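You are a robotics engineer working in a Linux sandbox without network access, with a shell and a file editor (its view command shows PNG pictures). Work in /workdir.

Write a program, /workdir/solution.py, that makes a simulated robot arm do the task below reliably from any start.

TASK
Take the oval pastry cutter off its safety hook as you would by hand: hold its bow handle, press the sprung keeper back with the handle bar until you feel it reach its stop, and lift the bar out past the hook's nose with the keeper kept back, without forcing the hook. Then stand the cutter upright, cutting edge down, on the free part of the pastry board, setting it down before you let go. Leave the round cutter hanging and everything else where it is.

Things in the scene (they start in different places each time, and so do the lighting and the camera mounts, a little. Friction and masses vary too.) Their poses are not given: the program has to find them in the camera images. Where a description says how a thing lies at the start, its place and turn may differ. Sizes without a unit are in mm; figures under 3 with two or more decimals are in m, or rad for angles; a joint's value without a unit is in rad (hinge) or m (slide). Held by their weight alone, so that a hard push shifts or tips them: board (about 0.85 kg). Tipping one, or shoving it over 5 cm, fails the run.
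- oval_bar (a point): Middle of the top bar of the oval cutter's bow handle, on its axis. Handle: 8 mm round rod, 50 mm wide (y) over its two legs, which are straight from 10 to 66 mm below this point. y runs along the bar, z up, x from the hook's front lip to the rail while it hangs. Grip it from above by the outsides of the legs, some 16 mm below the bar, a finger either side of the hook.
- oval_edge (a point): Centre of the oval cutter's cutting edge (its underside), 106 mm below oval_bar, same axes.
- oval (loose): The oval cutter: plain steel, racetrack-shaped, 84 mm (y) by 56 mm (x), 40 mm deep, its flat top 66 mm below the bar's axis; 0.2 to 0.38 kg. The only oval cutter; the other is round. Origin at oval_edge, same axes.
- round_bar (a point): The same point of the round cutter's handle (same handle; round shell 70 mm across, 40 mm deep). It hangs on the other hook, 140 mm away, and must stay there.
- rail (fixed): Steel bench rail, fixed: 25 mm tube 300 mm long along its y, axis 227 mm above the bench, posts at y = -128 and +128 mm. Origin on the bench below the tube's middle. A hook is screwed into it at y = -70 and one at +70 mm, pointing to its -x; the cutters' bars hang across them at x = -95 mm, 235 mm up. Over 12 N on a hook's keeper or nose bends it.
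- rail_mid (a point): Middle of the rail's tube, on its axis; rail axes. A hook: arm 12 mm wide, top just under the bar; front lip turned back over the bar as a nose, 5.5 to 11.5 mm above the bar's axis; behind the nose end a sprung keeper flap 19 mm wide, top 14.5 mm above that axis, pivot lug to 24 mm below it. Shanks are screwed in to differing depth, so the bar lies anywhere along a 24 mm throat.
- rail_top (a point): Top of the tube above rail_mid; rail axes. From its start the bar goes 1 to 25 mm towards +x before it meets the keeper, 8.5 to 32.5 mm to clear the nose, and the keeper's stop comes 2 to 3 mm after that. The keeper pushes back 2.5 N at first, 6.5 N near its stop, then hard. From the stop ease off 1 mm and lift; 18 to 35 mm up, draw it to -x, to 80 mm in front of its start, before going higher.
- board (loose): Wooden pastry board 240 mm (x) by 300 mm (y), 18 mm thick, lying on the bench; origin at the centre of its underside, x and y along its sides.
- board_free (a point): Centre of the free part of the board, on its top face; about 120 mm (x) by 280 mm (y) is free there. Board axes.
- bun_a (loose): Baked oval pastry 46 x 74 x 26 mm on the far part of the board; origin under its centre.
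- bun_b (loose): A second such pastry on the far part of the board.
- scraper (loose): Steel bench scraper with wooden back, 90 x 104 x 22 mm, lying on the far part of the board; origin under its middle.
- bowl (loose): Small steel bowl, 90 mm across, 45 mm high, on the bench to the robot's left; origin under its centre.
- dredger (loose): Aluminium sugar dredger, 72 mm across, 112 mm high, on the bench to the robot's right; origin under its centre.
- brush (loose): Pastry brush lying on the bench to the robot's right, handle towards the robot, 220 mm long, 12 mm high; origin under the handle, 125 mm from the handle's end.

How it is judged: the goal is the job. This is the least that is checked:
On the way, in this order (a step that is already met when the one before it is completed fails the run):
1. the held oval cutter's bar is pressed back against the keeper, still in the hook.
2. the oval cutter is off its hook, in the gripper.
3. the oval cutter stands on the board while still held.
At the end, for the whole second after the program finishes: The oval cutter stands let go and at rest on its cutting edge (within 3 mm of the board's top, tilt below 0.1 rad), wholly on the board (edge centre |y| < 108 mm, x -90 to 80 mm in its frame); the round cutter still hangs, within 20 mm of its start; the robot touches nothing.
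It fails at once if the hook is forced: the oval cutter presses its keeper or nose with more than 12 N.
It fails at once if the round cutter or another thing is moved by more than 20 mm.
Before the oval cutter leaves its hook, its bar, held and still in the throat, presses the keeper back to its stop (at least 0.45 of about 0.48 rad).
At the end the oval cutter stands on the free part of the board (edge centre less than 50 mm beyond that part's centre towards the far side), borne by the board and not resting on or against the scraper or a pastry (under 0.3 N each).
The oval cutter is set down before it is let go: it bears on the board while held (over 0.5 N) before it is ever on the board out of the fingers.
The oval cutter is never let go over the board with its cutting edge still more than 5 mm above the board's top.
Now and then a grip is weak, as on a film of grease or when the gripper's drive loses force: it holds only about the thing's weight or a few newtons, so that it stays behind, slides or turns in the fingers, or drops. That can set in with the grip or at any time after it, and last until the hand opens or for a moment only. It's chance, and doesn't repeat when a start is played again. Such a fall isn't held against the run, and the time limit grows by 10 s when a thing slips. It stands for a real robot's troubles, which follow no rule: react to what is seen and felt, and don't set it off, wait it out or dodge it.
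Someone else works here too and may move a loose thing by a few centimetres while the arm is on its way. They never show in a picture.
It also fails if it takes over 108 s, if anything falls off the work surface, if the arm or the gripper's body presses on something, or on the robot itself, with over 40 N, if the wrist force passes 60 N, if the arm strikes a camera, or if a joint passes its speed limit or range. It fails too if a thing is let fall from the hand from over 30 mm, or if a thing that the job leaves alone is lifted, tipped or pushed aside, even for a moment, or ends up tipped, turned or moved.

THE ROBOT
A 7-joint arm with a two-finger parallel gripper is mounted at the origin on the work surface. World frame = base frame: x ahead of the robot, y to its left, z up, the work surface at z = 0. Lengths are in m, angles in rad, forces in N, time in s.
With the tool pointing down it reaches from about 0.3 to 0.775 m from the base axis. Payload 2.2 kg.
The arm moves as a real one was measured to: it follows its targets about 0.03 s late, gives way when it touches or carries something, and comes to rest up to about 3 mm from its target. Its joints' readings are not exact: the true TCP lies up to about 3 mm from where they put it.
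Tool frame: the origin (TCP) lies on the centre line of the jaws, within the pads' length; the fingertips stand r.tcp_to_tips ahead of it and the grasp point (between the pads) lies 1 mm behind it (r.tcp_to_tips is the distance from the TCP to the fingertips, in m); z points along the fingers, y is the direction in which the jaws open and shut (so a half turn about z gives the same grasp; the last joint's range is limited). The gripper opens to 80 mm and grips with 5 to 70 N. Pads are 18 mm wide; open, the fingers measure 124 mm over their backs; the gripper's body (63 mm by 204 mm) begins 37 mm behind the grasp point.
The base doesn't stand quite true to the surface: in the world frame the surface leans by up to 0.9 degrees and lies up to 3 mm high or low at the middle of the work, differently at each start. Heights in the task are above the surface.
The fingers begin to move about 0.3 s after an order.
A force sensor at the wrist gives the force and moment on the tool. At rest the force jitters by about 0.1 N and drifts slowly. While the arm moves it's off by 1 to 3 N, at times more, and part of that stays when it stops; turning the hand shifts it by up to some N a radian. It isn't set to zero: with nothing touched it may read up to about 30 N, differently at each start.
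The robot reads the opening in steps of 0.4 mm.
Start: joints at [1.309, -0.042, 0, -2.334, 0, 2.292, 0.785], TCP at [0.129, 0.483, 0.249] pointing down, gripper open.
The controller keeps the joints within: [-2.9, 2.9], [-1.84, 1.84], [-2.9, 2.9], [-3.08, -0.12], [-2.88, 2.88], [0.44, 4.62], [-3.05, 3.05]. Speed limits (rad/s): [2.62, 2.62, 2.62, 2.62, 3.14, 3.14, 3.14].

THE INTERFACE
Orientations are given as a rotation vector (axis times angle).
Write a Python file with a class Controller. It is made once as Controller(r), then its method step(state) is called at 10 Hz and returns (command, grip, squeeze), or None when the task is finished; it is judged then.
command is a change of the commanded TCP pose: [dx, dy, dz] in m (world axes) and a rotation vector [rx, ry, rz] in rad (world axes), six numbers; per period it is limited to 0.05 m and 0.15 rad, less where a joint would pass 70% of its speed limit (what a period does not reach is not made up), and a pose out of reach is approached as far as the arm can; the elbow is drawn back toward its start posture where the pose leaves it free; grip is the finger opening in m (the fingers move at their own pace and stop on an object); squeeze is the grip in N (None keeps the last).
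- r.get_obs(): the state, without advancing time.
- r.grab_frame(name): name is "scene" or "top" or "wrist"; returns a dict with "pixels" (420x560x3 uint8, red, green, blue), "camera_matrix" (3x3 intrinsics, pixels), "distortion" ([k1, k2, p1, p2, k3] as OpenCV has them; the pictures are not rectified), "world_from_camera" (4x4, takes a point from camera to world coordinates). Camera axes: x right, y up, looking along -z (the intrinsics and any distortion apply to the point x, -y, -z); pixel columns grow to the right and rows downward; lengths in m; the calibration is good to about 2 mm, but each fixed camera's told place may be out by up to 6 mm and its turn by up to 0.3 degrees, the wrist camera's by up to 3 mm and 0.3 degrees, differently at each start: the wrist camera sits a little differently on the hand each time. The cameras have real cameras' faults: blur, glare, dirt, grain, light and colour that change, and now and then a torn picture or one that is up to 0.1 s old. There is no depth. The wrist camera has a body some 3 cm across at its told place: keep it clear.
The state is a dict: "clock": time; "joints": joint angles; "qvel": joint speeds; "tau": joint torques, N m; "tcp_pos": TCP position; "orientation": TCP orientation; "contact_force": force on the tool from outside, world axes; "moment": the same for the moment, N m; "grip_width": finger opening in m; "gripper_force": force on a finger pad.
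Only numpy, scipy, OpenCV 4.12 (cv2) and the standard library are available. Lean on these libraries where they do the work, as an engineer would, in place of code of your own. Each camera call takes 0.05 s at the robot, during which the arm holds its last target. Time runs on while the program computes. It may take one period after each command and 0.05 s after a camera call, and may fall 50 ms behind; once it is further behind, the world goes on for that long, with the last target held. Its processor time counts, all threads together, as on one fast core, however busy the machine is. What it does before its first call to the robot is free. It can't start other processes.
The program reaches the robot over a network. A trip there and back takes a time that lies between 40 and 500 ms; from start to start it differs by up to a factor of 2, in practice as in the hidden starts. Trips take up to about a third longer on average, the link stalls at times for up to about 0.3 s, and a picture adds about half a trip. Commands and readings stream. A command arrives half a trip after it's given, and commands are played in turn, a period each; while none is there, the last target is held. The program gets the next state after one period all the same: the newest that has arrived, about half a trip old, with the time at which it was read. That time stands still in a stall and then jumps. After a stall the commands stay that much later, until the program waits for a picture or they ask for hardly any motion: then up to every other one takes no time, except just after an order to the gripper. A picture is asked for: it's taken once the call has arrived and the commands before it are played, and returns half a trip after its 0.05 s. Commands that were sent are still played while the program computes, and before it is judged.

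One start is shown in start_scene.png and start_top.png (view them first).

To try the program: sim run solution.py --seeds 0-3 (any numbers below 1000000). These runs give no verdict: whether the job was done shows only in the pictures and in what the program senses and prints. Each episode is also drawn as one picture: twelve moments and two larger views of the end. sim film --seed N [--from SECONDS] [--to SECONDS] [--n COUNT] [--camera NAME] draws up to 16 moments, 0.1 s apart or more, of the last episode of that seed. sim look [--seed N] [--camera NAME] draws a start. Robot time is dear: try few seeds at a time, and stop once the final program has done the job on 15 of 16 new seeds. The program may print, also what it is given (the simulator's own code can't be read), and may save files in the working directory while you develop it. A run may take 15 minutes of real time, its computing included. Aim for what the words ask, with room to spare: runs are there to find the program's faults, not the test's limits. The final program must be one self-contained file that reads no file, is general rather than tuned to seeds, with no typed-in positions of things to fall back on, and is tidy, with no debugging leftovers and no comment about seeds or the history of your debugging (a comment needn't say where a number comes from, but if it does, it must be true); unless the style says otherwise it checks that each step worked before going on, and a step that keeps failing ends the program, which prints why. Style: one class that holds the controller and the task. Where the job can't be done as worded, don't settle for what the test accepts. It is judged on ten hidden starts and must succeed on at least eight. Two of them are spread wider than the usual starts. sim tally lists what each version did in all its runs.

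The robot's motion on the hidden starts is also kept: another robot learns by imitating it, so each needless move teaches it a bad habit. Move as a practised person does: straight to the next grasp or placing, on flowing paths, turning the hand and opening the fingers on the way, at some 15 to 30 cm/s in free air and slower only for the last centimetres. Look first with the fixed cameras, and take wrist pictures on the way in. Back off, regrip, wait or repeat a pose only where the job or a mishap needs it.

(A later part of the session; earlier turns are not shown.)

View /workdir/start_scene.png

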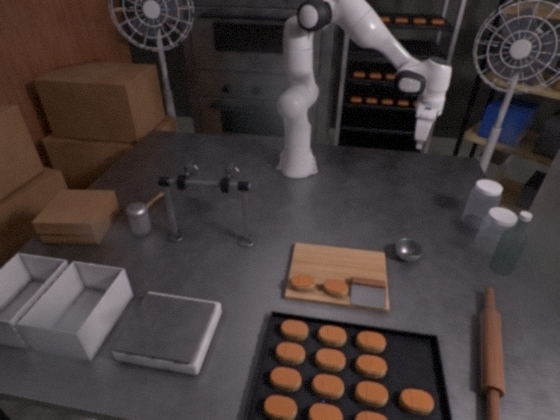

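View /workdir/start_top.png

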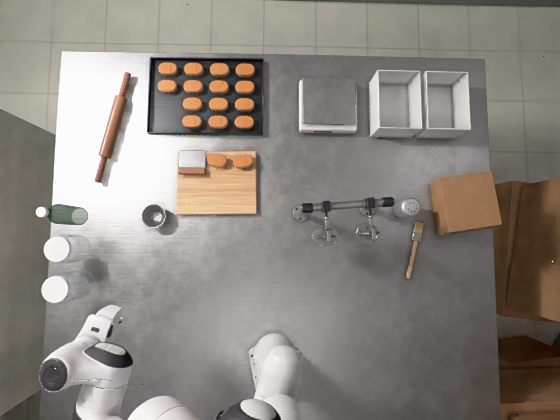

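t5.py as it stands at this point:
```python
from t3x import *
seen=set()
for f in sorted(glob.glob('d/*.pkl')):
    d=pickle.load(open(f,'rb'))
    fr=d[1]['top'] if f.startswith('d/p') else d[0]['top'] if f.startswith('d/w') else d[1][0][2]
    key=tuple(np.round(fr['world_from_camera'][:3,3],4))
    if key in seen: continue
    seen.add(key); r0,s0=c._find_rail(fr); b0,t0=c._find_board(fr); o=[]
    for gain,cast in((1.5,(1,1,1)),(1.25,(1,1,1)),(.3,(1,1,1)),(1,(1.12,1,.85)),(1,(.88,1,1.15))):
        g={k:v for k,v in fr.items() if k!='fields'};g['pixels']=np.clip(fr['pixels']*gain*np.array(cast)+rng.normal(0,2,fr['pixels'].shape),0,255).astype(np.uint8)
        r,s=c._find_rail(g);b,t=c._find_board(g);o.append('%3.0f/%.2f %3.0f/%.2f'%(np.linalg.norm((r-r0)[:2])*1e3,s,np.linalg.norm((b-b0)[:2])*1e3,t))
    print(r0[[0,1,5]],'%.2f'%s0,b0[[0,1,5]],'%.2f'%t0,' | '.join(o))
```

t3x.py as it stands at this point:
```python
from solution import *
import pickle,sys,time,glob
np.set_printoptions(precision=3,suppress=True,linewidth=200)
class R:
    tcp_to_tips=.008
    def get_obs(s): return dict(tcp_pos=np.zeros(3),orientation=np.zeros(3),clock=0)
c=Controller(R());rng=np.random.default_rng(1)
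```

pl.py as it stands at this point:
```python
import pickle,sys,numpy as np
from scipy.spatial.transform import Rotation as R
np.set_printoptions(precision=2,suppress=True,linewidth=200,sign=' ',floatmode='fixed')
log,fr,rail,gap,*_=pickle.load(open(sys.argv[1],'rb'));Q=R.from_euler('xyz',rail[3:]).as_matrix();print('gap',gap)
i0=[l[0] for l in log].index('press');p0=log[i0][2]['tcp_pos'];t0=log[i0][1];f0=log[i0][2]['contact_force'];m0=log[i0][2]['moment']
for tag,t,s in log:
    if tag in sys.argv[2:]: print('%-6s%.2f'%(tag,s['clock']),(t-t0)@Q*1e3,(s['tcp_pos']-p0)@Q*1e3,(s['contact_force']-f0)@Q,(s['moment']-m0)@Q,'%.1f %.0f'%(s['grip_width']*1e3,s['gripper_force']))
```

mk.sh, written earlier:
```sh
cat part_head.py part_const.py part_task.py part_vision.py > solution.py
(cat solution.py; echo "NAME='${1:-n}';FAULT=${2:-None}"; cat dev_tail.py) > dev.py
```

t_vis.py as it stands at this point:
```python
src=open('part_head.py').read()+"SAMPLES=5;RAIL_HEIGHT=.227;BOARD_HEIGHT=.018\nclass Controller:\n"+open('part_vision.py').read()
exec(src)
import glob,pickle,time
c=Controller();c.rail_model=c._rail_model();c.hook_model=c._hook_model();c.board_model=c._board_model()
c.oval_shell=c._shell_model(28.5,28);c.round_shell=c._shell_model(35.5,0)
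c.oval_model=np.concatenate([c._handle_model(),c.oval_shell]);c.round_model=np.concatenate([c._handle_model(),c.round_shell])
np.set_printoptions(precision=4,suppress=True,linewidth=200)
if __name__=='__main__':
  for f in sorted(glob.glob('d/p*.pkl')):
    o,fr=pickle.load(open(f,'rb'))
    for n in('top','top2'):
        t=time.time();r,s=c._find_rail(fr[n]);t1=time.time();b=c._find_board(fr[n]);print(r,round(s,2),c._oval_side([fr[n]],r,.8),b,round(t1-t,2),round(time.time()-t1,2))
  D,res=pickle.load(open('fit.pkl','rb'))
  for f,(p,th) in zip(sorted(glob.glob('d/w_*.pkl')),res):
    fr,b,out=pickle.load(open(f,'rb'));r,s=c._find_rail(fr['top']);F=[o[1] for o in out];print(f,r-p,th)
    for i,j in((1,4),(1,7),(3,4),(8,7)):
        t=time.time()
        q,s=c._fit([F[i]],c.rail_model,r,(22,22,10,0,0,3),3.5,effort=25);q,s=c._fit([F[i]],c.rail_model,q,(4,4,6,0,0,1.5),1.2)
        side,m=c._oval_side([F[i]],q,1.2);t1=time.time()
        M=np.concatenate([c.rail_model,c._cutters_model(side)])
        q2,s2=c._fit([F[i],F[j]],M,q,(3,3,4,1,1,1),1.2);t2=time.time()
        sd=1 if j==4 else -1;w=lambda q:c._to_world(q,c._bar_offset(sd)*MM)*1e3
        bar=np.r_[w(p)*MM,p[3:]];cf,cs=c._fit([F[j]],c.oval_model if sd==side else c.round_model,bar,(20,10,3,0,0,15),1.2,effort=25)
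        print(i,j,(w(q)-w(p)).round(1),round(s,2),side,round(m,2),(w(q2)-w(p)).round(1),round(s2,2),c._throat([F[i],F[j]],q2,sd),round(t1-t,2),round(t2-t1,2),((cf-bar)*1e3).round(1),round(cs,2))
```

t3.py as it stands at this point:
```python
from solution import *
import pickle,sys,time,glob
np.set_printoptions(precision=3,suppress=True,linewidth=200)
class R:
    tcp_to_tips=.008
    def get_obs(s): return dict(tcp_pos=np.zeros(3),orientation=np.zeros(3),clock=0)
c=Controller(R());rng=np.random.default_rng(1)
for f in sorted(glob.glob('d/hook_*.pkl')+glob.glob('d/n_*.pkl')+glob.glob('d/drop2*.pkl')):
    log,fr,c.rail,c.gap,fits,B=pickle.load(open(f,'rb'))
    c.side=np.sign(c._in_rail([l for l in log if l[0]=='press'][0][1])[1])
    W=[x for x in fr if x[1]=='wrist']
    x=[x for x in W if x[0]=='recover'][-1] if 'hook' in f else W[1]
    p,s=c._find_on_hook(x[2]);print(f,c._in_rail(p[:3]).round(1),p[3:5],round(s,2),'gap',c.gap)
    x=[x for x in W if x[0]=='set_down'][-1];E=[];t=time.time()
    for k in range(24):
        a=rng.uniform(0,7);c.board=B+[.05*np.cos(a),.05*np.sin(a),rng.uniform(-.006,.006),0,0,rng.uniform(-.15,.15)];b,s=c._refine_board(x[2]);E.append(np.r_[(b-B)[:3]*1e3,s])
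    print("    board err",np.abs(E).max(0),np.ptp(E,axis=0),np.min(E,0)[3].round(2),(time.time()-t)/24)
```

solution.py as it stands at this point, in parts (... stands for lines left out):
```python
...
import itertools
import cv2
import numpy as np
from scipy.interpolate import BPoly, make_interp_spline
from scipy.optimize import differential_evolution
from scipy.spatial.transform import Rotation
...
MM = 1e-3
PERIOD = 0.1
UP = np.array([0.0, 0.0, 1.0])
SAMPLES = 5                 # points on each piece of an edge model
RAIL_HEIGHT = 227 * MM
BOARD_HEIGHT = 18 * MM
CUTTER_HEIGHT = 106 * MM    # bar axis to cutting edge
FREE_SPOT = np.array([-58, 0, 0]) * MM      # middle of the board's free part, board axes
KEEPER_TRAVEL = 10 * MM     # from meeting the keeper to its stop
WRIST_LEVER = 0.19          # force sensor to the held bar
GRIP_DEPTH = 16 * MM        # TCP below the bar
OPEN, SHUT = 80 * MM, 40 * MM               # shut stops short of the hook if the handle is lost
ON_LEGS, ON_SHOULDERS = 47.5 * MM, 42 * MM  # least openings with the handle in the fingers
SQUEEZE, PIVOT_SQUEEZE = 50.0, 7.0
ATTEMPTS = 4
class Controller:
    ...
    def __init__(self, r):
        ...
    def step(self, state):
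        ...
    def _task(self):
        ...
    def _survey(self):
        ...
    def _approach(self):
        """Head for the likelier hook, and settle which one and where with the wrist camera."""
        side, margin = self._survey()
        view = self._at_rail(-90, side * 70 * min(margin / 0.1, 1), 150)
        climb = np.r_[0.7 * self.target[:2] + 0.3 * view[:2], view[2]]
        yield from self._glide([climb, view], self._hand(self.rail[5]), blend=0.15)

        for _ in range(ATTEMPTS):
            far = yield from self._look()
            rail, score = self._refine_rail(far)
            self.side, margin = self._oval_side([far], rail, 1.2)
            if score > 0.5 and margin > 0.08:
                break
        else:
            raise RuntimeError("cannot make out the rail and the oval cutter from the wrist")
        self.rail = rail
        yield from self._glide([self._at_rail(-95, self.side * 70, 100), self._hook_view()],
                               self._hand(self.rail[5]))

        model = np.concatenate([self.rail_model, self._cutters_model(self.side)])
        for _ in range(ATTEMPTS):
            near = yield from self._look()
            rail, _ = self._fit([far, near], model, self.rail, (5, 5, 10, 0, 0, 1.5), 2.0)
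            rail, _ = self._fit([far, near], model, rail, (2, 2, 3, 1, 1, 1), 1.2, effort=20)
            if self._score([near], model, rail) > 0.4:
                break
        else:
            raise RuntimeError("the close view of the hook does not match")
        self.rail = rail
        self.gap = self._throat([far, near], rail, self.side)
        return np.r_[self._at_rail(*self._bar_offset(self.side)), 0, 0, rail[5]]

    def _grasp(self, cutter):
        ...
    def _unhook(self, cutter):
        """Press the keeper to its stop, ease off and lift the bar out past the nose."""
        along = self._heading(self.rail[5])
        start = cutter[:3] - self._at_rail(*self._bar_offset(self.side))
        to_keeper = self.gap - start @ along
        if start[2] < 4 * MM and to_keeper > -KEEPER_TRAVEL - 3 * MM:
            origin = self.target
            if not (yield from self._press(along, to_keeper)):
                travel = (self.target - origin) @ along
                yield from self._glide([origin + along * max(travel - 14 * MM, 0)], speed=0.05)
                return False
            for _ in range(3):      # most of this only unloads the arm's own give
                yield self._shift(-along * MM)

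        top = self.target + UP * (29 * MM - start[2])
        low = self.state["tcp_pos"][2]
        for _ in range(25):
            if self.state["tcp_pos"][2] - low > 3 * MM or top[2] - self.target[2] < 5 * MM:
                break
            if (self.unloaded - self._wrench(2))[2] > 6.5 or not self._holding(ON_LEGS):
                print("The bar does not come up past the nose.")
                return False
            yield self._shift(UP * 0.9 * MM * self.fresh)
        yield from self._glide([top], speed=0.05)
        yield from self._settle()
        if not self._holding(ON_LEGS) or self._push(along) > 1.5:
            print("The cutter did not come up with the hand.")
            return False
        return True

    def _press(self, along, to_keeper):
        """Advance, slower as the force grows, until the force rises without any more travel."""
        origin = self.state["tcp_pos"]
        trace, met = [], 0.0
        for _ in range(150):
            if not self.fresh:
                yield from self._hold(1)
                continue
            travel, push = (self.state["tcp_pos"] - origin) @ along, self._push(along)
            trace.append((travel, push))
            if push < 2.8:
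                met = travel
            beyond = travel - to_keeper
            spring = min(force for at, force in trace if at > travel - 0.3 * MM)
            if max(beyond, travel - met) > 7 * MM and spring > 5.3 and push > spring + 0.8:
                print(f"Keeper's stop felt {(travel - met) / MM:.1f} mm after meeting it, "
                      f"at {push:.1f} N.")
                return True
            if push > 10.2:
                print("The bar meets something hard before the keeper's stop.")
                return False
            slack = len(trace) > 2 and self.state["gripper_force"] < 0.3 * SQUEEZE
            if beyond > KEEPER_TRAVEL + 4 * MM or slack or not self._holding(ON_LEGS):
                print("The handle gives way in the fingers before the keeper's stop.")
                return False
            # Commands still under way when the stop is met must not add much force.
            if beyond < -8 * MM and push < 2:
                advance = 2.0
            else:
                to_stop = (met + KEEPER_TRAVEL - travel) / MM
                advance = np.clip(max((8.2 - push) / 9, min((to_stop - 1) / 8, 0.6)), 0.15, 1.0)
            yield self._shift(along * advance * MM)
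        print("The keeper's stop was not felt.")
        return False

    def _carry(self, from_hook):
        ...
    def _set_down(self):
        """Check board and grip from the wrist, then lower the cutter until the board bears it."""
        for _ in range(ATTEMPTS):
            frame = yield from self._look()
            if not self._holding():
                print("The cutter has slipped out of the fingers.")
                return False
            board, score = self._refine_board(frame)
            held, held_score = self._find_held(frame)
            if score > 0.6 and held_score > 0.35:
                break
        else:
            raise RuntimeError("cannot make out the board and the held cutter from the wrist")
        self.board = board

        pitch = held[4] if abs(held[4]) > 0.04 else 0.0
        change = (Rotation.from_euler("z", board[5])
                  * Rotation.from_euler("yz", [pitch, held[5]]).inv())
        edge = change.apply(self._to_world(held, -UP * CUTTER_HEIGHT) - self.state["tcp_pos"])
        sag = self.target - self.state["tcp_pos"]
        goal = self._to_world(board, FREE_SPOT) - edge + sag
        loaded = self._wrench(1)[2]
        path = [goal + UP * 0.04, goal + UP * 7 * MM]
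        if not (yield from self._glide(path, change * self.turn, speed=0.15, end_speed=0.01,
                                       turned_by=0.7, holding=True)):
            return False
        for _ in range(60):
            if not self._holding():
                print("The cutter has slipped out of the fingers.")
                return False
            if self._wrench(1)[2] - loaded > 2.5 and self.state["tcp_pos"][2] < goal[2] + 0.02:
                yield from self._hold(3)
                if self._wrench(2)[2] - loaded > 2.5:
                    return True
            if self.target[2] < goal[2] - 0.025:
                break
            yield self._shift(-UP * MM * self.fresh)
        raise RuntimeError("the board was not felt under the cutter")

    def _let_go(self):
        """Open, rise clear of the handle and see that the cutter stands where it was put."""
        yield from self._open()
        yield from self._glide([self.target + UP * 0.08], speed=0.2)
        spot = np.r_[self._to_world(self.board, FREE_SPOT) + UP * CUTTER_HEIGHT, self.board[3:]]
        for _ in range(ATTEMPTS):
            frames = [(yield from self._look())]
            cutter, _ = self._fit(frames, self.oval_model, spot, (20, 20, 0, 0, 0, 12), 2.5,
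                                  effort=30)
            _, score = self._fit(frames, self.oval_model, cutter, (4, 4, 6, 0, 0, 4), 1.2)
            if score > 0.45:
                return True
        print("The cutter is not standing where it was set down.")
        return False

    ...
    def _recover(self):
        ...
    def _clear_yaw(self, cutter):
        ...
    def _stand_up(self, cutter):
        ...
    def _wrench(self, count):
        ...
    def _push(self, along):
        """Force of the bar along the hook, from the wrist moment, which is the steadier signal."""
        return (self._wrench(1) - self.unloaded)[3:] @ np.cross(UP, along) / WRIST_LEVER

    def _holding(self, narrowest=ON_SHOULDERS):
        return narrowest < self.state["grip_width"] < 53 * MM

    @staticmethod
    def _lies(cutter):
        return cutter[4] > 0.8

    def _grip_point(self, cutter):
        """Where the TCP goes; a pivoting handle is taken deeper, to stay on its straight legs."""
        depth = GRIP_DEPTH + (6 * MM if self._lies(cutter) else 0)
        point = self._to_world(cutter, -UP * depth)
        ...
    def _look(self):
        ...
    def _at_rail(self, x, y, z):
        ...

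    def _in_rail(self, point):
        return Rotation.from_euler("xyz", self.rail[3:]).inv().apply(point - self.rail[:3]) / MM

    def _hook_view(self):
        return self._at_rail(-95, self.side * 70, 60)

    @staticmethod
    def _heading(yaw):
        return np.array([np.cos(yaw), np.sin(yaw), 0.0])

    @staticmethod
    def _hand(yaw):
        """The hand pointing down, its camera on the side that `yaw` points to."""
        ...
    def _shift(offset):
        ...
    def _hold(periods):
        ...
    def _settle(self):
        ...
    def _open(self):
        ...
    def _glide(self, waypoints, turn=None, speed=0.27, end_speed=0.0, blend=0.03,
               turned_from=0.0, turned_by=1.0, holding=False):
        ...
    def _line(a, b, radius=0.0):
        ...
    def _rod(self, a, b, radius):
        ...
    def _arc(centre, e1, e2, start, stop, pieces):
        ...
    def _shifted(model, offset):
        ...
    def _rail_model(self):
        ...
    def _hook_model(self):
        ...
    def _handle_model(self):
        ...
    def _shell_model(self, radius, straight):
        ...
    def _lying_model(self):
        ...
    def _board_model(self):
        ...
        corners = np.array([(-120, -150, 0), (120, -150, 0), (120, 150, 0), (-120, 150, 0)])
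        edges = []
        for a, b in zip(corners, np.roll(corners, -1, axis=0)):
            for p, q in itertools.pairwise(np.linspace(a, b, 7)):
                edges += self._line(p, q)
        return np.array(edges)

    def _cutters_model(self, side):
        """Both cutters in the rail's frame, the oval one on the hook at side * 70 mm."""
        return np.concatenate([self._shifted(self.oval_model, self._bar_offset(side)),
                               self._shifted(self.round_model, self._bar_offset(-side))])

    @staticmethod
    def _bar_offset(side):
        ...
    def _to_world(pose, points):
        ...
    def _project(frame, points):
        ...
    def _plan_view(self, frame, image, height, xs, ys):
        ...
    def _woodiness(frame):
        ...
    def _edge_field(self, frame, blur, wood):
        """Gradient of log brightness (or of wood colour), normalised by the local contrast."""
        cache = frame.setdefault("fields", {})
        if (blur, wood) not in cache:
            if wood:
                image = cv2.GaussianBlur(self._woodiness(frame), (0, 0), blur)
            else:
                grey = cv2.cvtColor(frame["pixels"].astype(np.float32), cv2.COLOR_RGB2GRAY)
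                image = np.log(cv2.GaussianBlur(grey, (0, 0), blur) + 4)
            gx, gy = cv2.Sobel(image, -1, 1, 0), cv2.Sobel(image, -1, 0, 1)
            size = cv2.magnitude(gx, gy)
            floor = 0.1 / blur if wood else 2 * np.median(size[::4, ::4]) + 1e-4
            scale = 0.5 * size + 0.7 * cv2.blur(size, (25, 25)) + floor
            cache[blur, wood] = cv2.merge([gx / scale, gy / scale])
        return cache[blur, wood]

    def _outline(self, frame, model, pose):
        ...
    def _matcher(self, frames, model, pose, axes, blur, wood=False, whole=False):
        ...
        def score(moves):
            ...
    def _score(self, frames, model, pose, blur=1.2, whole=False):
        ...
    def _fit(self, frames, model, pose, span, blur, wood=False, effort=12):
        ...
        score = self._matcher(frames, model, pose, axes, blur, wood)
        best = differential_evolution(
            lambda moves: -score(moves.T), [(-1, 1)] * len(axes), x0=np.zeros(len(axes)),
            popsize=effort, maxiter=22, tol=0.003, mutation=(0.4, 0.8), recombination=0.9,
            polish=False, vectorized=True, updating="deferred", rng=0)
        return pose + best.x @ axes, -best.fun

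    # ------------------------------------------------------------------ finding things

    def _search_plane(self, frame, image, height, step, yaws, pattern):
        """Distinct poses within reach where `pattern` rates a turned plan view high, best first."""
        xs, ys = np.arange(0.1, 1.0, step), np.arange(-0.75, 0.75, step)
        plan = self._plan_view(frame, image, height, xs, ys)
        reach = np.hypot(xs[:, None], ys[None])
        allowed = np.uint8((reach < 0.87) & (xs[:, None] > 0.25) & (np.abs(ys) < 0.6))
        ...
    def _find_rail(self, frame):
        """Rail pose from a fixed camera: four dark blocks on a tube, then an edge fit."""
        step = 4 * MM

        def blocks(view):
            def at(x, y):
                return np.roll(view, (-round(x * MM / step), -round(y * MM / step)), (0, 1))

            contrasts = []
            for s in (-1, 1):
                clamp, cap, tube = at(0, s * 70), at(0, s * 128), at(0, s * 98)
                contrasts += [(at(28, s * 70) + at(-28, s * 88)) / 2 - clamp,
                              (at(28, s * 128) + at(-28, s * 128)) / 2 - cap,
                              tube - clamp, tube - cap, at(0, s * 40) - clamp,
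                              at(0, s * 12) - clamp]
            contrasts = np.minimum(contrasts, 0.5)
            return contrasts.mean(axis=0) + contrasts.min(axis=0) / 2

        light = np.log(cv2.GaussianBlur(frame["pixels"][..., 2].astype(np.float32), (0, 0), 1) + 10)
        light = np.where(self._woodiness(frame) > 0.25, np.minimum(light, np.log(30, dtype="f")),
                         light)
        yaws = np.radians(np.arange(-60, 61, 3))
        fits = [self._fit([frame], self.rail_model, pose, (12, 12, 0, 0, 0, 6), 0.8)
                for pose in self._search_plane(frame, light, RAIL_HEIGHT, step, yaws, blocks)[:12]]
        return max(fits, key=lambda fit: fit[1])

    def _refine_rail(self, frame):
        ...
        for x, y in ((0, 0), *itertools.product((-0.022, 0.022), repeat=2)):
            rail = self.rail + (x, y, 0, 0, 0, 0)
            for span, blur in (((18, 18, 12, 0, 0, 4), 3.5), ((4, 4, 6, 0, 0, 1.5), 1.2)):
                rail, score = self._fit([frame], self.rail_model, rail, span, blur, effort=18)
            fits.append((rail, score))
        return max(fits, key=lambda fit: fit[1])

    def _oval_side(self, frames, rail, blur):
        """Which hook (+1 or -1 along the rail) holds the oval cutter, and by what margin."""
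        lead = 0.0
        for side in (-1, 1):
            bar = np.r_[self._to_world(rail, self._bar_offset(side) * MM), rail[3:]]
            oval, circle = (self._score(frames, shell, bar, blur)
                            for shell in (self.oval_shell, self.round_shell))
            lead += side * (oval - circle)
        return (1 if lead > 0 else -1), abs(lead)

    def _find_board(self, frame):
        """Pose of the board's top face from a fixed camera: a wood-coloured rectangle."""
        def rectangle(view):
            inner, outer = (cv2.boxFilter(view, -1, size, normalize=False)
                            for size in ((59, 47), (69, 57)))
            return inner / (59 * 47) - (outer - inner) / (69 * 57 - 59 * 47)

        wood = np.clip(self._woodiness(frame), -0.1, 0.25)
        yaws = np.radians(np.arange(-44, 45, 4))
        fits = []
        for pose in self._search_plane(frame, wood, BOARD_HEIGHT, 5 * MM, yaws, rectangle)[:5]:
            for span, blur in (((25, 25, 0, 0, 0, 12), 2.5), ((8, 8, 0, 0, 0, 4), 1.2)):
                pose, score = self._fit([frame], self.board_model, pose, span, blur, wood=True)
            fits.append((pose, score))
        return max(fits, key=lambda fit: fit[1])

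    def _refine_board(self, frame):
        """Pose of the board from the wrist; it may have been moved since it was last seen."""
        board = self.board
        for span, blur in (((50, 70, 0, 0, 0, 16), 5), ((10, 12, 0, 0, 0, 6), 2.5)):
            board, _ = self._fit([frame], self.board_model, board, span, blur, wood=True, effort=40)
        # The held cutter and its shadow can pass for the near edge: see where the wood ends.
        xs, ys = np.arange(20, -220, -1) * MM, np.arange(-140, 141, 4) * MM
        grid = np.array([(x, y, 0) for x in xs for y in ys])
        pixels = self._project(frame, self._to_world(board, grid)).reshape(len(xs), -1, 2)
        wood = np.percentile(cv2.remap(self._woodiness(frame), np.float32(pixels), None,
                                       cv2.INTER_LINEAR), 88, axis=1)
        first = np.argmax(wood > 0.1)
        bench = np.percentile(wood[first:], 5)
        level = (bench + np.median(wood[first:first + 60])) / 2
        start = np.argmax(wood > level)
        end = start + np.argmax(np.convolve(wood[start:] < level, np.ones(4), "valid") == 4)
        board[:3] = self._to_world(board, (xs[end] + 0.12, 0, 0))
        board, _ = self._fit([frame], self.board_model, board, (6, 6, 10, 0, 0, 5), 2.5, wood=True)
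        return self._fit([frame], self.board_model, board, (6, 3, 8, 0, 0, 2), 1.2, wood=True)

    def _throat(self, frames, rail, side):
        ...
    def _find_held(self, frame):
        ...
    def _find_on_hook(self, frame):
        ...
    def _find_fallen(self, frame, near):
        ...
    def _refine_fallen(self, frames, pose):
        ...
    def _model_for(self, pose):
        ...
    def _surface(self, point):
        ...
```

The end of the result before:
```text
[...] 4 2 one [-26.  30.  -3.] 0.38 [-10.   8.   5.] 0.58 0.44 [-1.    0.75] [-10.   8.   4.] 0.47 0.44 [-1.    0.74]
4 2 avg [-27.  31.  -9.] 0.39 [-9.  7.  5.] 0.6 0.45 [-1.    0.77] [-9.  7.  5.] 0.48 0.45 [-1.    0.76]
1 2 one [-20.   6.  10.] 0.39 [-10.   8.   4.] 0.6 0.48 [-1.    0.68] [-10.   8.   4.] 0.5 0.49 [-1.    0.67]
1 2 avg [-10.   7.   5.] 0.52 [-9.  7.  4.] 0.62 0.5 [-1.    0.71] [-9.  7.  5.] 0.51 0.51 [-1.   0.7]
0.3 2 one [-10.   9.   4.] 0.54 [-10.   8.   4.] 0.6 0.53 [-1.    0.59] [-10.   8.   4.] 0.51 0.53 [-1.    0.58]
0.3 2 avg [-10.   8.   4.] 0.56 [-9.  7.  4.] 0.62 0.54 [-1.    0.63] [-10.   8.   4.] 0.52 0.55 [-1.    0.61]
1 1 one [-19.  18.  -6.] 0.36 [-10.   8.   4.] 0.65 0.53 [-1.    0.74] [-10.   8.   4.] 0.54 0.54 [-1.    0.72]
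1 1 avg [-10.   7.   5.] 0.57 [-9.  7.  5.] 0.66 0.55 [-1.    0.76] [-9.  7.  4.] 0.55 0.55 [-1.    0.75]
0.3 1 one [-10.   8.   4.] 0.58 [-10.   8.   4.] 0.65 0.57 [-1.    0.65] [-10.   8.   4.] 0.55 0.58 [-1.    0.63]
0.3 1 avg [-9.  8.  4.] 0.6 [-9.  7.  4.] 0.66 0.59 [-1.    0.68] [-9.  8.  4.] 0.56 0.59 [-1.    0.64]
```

```bash
cd /workdir; python3 - <<'E'
def rep(a,b):
    global s
    assert a in s,a
    s=s.replace(a,b)
s=open('part_vision.py').read()
rep("(0, 0), blur) + 4)","(0, 0), blur) + 1.5)")
rep('''    # ------------------------------------------------------------------ finding things
''','''    def _best_fit(self, frames, model, starts, stages, enough, wood=False):
        """Fit in stages of (span, blur) from one start after another until one is good enough."""
        fits = []
        for pose in starts:
            for span, blur in stages:
                pose, score = self._fit(frames, model, pose, span, blur, wood, effort=20)
            fits.append((pose, score))
            if score > enough:
                break
        return max(fits, key=lambda fit: fit[1])

    # ------------------------------------------------------------------ finding things
''')
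a=s.index("        fits = [self._fit([frame], self.rail_model, pose, (12"); b=s.index("    def _oval_side")
s=s[:a]+'''        starts = self._search_plane(frame, light, RAIL_HEIGHT, step, yaws, blocks)[:12]
        return self._best_fit([frame], self.rail_model, starts, [((12, 12, 0, 0, 0, 6), 0.8)], 0.75)

    def _refine_rail(self, frame):
        """Rail pose from the wrist, around the fixed camera's estimate."""
        starts = [self.rail + (x, y, 0, 0, 0, 0)
                  for x, y in ((0, 0), *itertools.product((-0.022, 0.022), repeat=2))]
        stages = [((18, 18, 12, 0, 0, 4), 3.0), ((4, 4, 6, 0, 0, 1.5), 1.2)]
        return self._best_fit([frame], self._hanging_model(), starts, stages, 0.55)

'''+s[b:]
a=s.index("        fits = []\n        for pose in self._search_plane(frame, wood"); b=s.index("    def _refine_board")
s=s[:a]+'''        starts = self._search_plane(frame, wood, BOARD_HEIGHT, 5 * MM, yaws, rectangle)[:5]
        stages = [((25, 25, 0, 0, 0, 12), 2.5), ((8, 8, 0, 0, 0, 4), 1.2)]
        return self._best_fit([frame], self.board_model, starts, stages, 0.8, wood=True)

'''+s[b:]
a=s.index("    def _cutters_model"); b=s.index("    @staticmethod\n    def _bar_offset")
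s=s[:a]+'''    def _hanging_model(self):
        """The rail with both cutters on their hooks."""
        return np.concatenate([self.rail_model,
                               self._shifted(self.oval_model, self._bar_offset(self.side)),
                               self._shifted(self.round_model, self._bar_offset(-self.side))])

'''+s[b:]
open('part_vision.py','w').write(s)

s=open('part_task.py').read()
rep('''        side, margin = self._survey()
        view = self._at_rail(-90, side * 70''','''        self.side, margin = self._survey()
        view = self._at_rail(-90, self.side * 70''')
rep("            rail, score = self._refine_rail(far)\n","            rail, _ = self._refine_rail(far)\n")
rep("            if score > 0.5 and margin > 0.08:","            if self._score([far], self._hanging_model(), rail) > 0.42 and margin > 0.08:")
rep("model = np.concatenate([self.rail_model, self._cutters_model(self.side)])","model = self._hanging_model()")
rep("self._score([near], model, rail) > 0.4:","self._score([near], model, rail) > 0.33:")
rep("            if score > 0.45:\n                return True","            if score > 0.4:\n                return True")
rep('''            if score > 0.6 and held_score > 0.35:
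                break
        else:
            raise RuntimeError("cannot make out the board and the held cutter from the wrist")
        self.board = board
''','''            if score > 0.6 and held_score > 0.3:
                break
        if held_score <= 0.3:
            raise RuntimeError("cannot see how the cutter sits in the fingers")
        if score > 0.6:
            self.board, slow_from = board, 7 * MM
        else:
            print("The board does not show in the wrist picture; going by the fixed camera.")
            board, slow_from = self.board, 18 * MM
''')
rep("goal + UP * 7 * MM]","goal + UP * slow_from]")
rep('''            origin = self.target
            if not (yield from self._press''','''            skew = (self._hand(self.rail[5]) * self.turn.inv()).as_rotvec()
            if np.linalg.norm(skew) > 0.02:     # a skewed bar would not clear the nose
                for _ in range(4):
                    yield np.r_[0, 0, 0, skew / 4]
                yield from self._hold(3)
            origin = self.target
            if not (yield from self._press''')
rep('''            slack = len(trace) > 2 and self.state["gripper_force"] < 0.3 * SQUEEZE
            if beyond > KEEPER_TRAVEL + 4 * MM or slack or not self._holding(ON_LEGS):
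''','''            if len(trace) > 2 and self.state["gripper_force"] < 0.3 * SQUEEZE:
                print("The grip has lost its force.")
                return False
            if beyond > KEEPER_TRAVEL + 4 * MM or not self._holding(ON_LEGS):
''')
open('part_task.py','w').write(s)
E
sh mk.sh; awk 'length>100{print FILENAME": "FNR}' solution.py; OMP_NUM_THREADS=1 python3 t5.py | cut -c1-100;  OMP_NUM_THREADS=1 python3 - <<'E'
from t3x import *
for f in sorted(glob.glob('d/hook_*.pkl')+glob.glob('d/n_*.pkl')+glob.glob('d/drop2*.pkl')+glob.glob('d/e_*.pkl')):
    log,fr,R0,*_=pickle.load(open(f,'rb'))
    W=[x[2] for x in fr if x[1]=='wrist']
    if not W: continue
    if '652_259' in f: R0=R0+[-.01,.008,.004,0,0,0]
    E=[];t=time.time()
    for k in range(8):
        c.side=(-1,1)[k%2];a=rng.uniform(0,7);d=rng.uniform(0,.03);c.rail=np.r_[R0[:2]+[d*np.cos(a),d*np.sin(a)],.227,0,0,R0[5]+rng.uniform(-.04,.04)];r,s=c._refine_rail(W[0]);c.side,m=c._oval_side([W[0]],r,1.2);E.append([np.linalg.norm((r-R0)[:3])*1e3,c._score(W[:1],c._hanging_model(),r),m])
    print(f,np.max(E,0)[0].round(1),np.min(E,0)[1:],round((time.time()-t)/8,2))
E
sh mk.sh; sim run dev.py --seeds 204; sim run dev.py --seeds 103
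```

```text
[0.586 0.233 0.299] 1.06 [ 0.598 -0.253 -0.044] 0.96   0/1.06   1/1.02 |   0/1.05   0/0.98 |   0/0.9
[ 0.606  0.132 -0.657] 0.90 [ 0.612 -0.273 -0.139] 0.98 601/0.53 162/0.34 |   1/0.84   6/0.72 |   0/
[ 0.677  0.191 -0.181] 0.94 [ 0.577 -0.186  0.139] 1.02   0/0.95   0/1.05 |   0/0.94   1/1.05 |   0/
[ 0.684 -0.229  0.223] 0.98 [0.641 0.203 0.172] 0.95   0/1.04   9/0.62 |   0/0.99   3/0.84 |   0/0.9
[ 0.483 -0.167 -0.148] 1.03 [0.495 0.181 0.142] 0.97   0/1.03   1/1.02 |   0/1.02   1/1.01 |   0/0.9
[ 0.543  0.262 -0.359] 0.85 [ 0.514 -0.087  0.095] 0.92   0/0.86   0/0.95 |   0/0.85   0/0.92 |   0/
[0.571 0.291 0.262] 0.96 [ 0.562 -0.173 -0.172] 0.97   0/0.97   2/1.04 |   0/0.97   1/1.00 |   0/0.9
[ 0.638 -0.263  0.331] 0.91 [ 0.628  0.289 -0.028] 0.99   0/0.90  35/0.36 |   0/0.91   4/0.92 |   0/
[ 0.51   0.15  -0.457] 1.09 [ 0.52  -0.295 -0.056] 0.98   0/1.09   2/1.02 |   0/1.09   1/0.99 |   0/
[ 0.586 -0.039  0.449] 0.96 [ 0.646  0.271 -0.201] 0.89   0/0.96   0/0.93 |   0/0.96   1/0.91 |   0/
[ 0.604 -0.142 -0.007] 1.06 [ 0.59   0.313 -0.142] 0.92   0/1.08   1/0.90 |   0/1.06   1/0.97 |   0/
[ 0.637 -0.115  0.634] 0.97 [0.596 0.205 0.103] 0.94   0/0.99   4/0.87 |   0/0.97   0/0.95 |   0/0.9
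[ 0.472 -0.115  0.048] 1.02 [ 0.52   0.259 -0.118] 0.88   0/1.03   3/0.85 |   0/1.02   2/0.92 |   0/
[0.546 0.324 0.351] 0.91 [ 0.567 -0.134 -0.127] 1.01 219/0.53   1/1.04 | 219/0.53   0/1.01 |   0/0.8
[ 0.567 -0.305 -0.393] 0.96 [0.652 0.176 0.086] 0.76   0/0.99 157/0.53 |   0/0.96   9/0.62 |   0/0.9
[ 0.645 -0.215  0.267] 1.03 [ 0.609  0.204 -0.185] 0.90   0/1.05   5/0.56 |   0/1.04   2/0.76 |   0/
[ 0.652  0.26  -0.101] 0.82 [ 0.593 -0.268 -0.084] 0.97   2/0.84   1/1.04 |   0/0.82   1/1.00 |   0/
[ 0.688  0.055 -0.481] 0.82 [ 0.608 -0.272 -0.058] 0.94   0/0.82   1/1.00 |   0/0.82   1/0.96 |   0/
d/drop2_584_241.pkl 1.4 [0.702 0.549] 0.08
d/drop2_610_135.pkl 0.3 [0.646 0.376] 0.05
d/drop2_675_195.pkl 1.6 [0.652 0.388] 0.07
d/drop2_680_-230.pkl 1.1 [0.638 0.449] 0.05
d/e_53_26.pkl 1.2 [0.674 0.651] 0.07
d/e_56_29.pkl 1.3 [0.582 0.186] 0.05
d/e_64_-26.pkl 0.9 [0.638 0.452] 0.08
d/hook_511_152.pkl 2.8 [0.662 0.297] 0.08
d/hook_579_-43.pkl 0.7 [0.707 0.65 ] 0.07
d/hook_608_-143.pkl 1.7 [0.571 0.322] 0.14
d/hook_639_-119.pkl 0.6 [0.702 0.578] 0.04
d/n_473_-108.pkl 9.0 [0.578 0.211] 0.07
d/n_545_326.pkl 1.9 [0.686 0.456] 0.07
d/n_652_-214.pkl 0.8 [0.611 0.431] 0.15
d/n_652_259.pkl 0.6 [0.595 0.697] 0.15
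d/n_687_58.pkl 2.1 [0.668 0.275] 0.06
seed 204: ran (22.94 s, 0.53 s of it while the program computed)
  peaks (forces smoothed over 0.04 s; joint_speed as a share of its limit): {'wrist_N': 8.66, 'joint_speed': 0.31}
  printed:
    Keeper's stop felt 10.1 mm after meeting it, at 8.0 N.
    held [ 2.1 -1.1 17.3] [ 0.0016  0.028  -0.0863] 0.61
    The oval cutter stands on the board.
    d/n_642_267.pkl gap 0.01625 side -1 {'approach': 38, 'grasp': 17, 'press': 55, 'unhook': 20, 'carry': 32, 'set_down': 17, 'let_go': 17, 'x': 1}
    app:0.30 app:0.49 app:0.23 app:0.28 app:0.63 set:1.01 set:0.61 let:0.72
    peak hook force 8.7 min grip force 50.000786148011684
seed 204 drawn, picture: /workdir/pics/film_48_204.png
1 run
seed 103: ran (33.37 s, 0.83 s of it while the program computed)
  peaks (forces smoothed over 0.04 s; joint_speed as a share of its limit): {'wrist_N': 8.23, 'joint_speed': 0.32}
  printed:
    The handle gives way in the fingers before the keeper's stop.
    recovered [ 0.4597 -0.3492  0.2318 -0.0109  0.0333 -0.4789] [-86.  -71.2   8. ]
    Keeper's stop felt 10.3 mm after meeting it, at 7.9 N.
    held [ 0.  -1.7 17.7] [-0.0014 -0.0155  0.1846] 0.61
    The oval cutter stands on the board.
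    d/n_566_-315.pkl gap 0.0105 side -1 {'approach': 52, 'grasp': 36, 'press': 78, 'unhook': 31, 'recover': 19, 'carry': 33, 'set_down': 20, 'let_go': 17, 'x': 1}
    app:0.32 app:0.24 app:0.60 app:0.69 rec:0.63 set:0.86 set:0.61 let:0.71
    peak hook force 8.1 min grip force 30.478466276836116
seed 103 drawn, picture: /workdir/pics/film_49_103.png
1 run
```

```bash
cd /workdir; python3 pl.py d/n_566_-315.pkl press unhook | cut -c1-125 | sed -n '2,52p'; python3 - <<'E'
s=open('part_vision.py').read()
s=s.replace("stages = [((18, 18, 12, 0, 0, 4), 3.0), ((4, 4, 6, 0, 0, 1.5), 1.2)]","stages = [((18, 18, 12, 0, 0, 4), 3.0), ((6, 6, 12, 0, 0, 2), 1.8),\n                  ((3, 3, 5, 0, 0, 1), 1.2)]")
open('part_vision.py','w').write(s)
E
sh mk.sh; OMP_NUM_THREADS=1 python3 - <<'E'
from t3x import *
for f in ['d/n_473_-108.pkl','d/hook_511_152.pkl','d/n_642_267.pkl','d/n_566_-315.pkl']:
    log,fr,R0,*_=pickle.load(open(f,'rb'))
    W=[x[2] for x in fr if x[1]=='wrist'];E=[]
    for k in range(20):
        c.side=(-1,1)[k%2];a=rng.uniform(0,7);d=rng.uniform(0,.03);c.rail=np.r_[R0[:2]+[d*np.cos(a),d*np.sin(a)],.227,0,0,R0[5]+rng.uniform(-.04,.04)];r,s=c._refine_rail(W[0]);E.append(np.abs(r-R0)[:3]*1e3)
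    print(f,np.max(E,0))
E
```

```text
press 8.46 [ 0.00  0.00  0.00] [ 0.00  0.00  0.00] [ 0.00  0.00  0.00] [ 0.00  0.00  0.00] 49.0 50
press 8.54 [ 2.00 -0.00 -0.02] [-0.01 -0.11  0.03] [-0.31  0.34  0.09] [-0.01  0.01  0.00] 49.0 32
press 8.65 [ 4.00 -0.00 -0.03] [-0.00 -0.10  0.03] [-0.10  0.24 -0.07] [-0.02  0.02  0.01] 49.0 30
press 8.76 [ 6.00 -0.00 -0.05] [ 0.28 -0.03  0.13] [-0.91 -0.19 -1.93] [-0.08  0.14 -0.01] 49.0 30
press 8.84 [ 8.00 -0.00 -0.06] [ 1.45  0.12  0.13] [-1.23 -0.01 -1.71] [-0.04  0.17  0.02] 49.0 30
press 8.95 [10.00 -0.00 -0.08] [ 4.37  0.17  0.09] [-0.89  0.04 -0.46] [-0.05  0.12 -0.00] 49.0 30
press 9.01 [10.86 -0.00 -0.09] [ 5.73  0.15  0.09] [-0.55  0.05 -0.44] [-0.05  0.12  0.01] 49.0 30
press 9.14 [11.72 -0.00 -0.09] [ 8.17  0.08  0.10] [-1.21  0.31 -1.38] [-0.04  0.15 -0.00] 49.0 30
press 9.26 [12.56 -0.00 -0.10] [ 9.90  0.05  0.09] [-0.64  0.36 -0.72] [-0.05  0.12  0.01] 49.0 30
press 9.35 [13.42 -0.00 -0.11] [ 10.47   0.06   0.10] [-0.89  0.09 -1.05] [-0.04  0.15  0.00] 49.0 30
press 9.40 [14.26 -0.00 -0.11] [ 10.71   0.06   0.09] [-1.55  0.22 -0.53] [-0.01  0.26 -0.01] 49.0 30
press 9.53 [15.04 -0.00 -0.12] [ 11.45   0.04   0.18] [-1.64 -0.08 -0.91] [-0.02  0.33  0.01] 49.0 30
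press 9.63 [15.78 -0.00 -0.13] [ 12.27   0.03   0.24] [-2.25  0.08 -0.63] [-0.02  0.38  0.00] 49.0 30
press 9.76 [16.48 -0.00 -0.13] [ 13.19   0.03   0.28] [-2.49  0.04  0.01] [-0.03  0.45 -0.00] 49.0 30
press 9.86 [17.15 -0.00 -0.14] [ 13.80   0.02   0.30] [-2.59  0.38  0.09] [-0.01  0.48 -0.01] 49.0 30
press 9.94 [17.79 -0.00 -0.14] [ 14.33   0.02   0.31] [-2.80  0.29 -0.15] [-0.02  0.50  0.00] 49.0 30
press 10.05 [18.43 -0.00 -0.15] [ 15.03   0.03   0.31] [-2.95  0.01  0.07] [-0.02  0.51  0.01] 49.0 30
press 10.14 [19.06 -0.00 -0.15] [ 15.62   0.03   0.31] [-2.74  0.19  0.09] [-0.03  0.53  0.01] 49.0 30
press 10.23 [19.68 -0.00 -0.16] [ 16.17   0.03   0.31] [-3.04  0.17  0.06] [-0.01  0.53 -0.01] 49.0 30
press 10.36 [20.30 -0.00 -0.16] [ 16.94   0.03   0.30] [-2.74  0.14 -0.11] [-0.01  0.57 -0.01] 49.0 30
press 10.46 [20.90 -0.00 -0.17] [ 17.55   0.03   0.28] [-2.81  0.15 -0.22] [-0.01  0.56  0.00] 49.0 30
press 10.53 [21.50 -0.00 -0.17] [ 18.00   0.03   0.27] [-2.94  0.12 -0.07] [-0.01  0.55 -0.00] 49.0 30
press 10.65 [22.11 -0.00 -0.18] [ 18.59   0.00   0.27] [-3.61  0.26  0.25] [-0.02  0.66 -0.00] 49.0 50
press 10.72 [22.71 -0.00 -0.18] [18.78 -0.01  0.28] [-3.82  0.37  0.00] [ 0.01  0.74 -0.01] 49.0 50
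press 10.86 [23.31 -0.00 -0.18] [19.44 -0.01  0.28] [-4.09  0.20  0.24] [ 0.02  0.77 -0.01] 49.0 50
press 10.95 [23.91 -0.00 -0.19] [19.90 -0.02  0.29] [-4.33  0.39  0.51] [ 0.00  0.81  0.00] 49.0 50
press 11.05 [24.51 -0.00 -0.19] [20.38 -0.03  0.29] [-4.26  0.49  0.50] [-0.00  0.84  0.00] 49.0 50
press 11.15 [25.11 -0.00 -0.20] [20.89 -0.03  0.29] [-4.57  0.12  0.56] [-0.00  0.87 -0.00] 49.0 50
press 11.21 [25.71 -0.00 -0.20] [21.19 -0.03  0.29] [-4.61  0.44  0.67] [ 0.02  0.90  0.00] 49.0 50
press 11.35 [26.31 -0.00 -0.21] [21.89 -0.03  0.29] [-5.26  0.40  0.52] [ 0.02  0.97 -0.00] 49.0 50
press 11.43 [26.91 -0.00 -0.21] [22.28 -0.03  0.28] [-5.25  0.73  0.51] [ 0.03  1.01  0.00] 49.0 50
press 11.56 [27.50 -0.00 -0.22] [22.84 -0.03  0.28] [-5.84  0.68  0.85] [ 0.01  1.08 -0.01] 49.0 50
press 11.65 [28.02 -0.00 -0.22] [23.27 -0.04  0.28] [-5.80  0.30  0.70] [ 0.02  1.13 -0.00] 49.0 50
press 11.72 [28.48 -0.00 -0.23] [23.64 -0.06  0.28] [-5.97  0.45  0.63] [ 0.03  1.17 -0.02] 49.0 50
press 11.86 [28.90 -0.00 -0.23] [24.29 -0.09  0.29] [-6.02  0.31  0.65] [ 0.02  1.19  0.01] 49.0 50
unhook11.93 [29.24 -0.00 -0.23] [24.61 -0.11  0.29] [-6.48  0.59  0.96] [ 0.02  1.22  0.01] 49.0 50
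unhook12.05 [26.99 -0.00 -0.21] [25.05 -0.13  0.29] [-6.55  0.19  0.71] [ 0.02  1.26  0.00] 49.0 50
unhook12.16 [22.24 -0.00 -0.18] [25.41 -0.15  0.29] [-6.47  0.18  1.06] [ 0.02  1.26  0.00] 49.0 50
unhook12.24 [17.50 -0.00 -0.14] [25.44 -0.18  0.27] [-6.08  0.71  1.38] [ 0.10  1.16 -0.01] 49.0 50
unhook17.12 [ 8.42 -1.32 -0.01] [ 8.44 -1.54  0.14] [-0.22  0.13 -0.83] [-0.05 -0.05 -0.02] 48.6 50
unhook17.26 [ 8.42 -1.32 -0.01] [ 8.44 -1.54  0.14] [-0.22  0.05 -0.41] [-0.02  0.01  0.01] 48.6 50
unhook17.33 [ 8.42 -1.32 -0.01] [ 8.44 -1.54  0.14] [-0.30 -0.14 -0.47] [-0.02  0.01  0.01] 48.6 50
unhook17.45 [ 8.42 -1.32 -0.01] [ 8.46 -1.47  0.14] [-0.39 -0.33 -0.61] [-0.12  0.06  0.00] 48.6 50
unhook17.54 [ 8.42 -1.32 -0.01] [ 8.48 -1.37  0.13] [-0.42 -0.09  0.10] [-0.08  0.03 -0.02] 48.6 50
unhook17.64 [ 8.42 -1.32 -0.01] [ 8.49 -1.34  0.13] [-0.35  0.11 -0.42] [-0.08  0.04 -0.02] 48.6 50
unhook17.77 [ 8.42 -1.32 -0.01] [ 8.49 -1.32  0.13] [-0.25 -0.04 -0.05] [-0.06  0.02  0.00] 48.6 50
press 17.86 [ 8.42 -1.32 -0.01] [ 8.49 -1.34  0.12] [-0.51  0.29  0.18] [ 0.01  0.03 -0.00] 48.6 50
press 17.92 [ 9.35 -1.32 -0.01] [ 8.49 -1.34  0.12] [-0.18  0.57  0.08] [-0.00  0.02 -0.01] 48.6 50
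press 18.07 [10.28 -1.32 -0.02] [ 8.49 -1.34  0.12] [-0.18  0.68  0.12] [ 0.01  0.02  0.02] 48.6 50
press 18.15 [11.22 -1.32 -0.03] [ 8.52 -1.33  0.15] [-0.60  0.26 -0.48] [-0.02  0.09  0.01] 48.6 50
press 18.15 [12.11 -1.32 -0.04] [ 8.52 -1.33  0.15] [-0.60  0.26 -0.48] [-0.02  0.09  0.01] 48.6 50
d/n_473_-108.pkl [0.215 2.023 8.885]
d/hook_511_152.pkl [0.474 0.327 3.007]
d/n_642_267.pkl [0.212 0.672 1.177]
d/n_566_-315.pkl [0.237 0.18  0.44 ]
```

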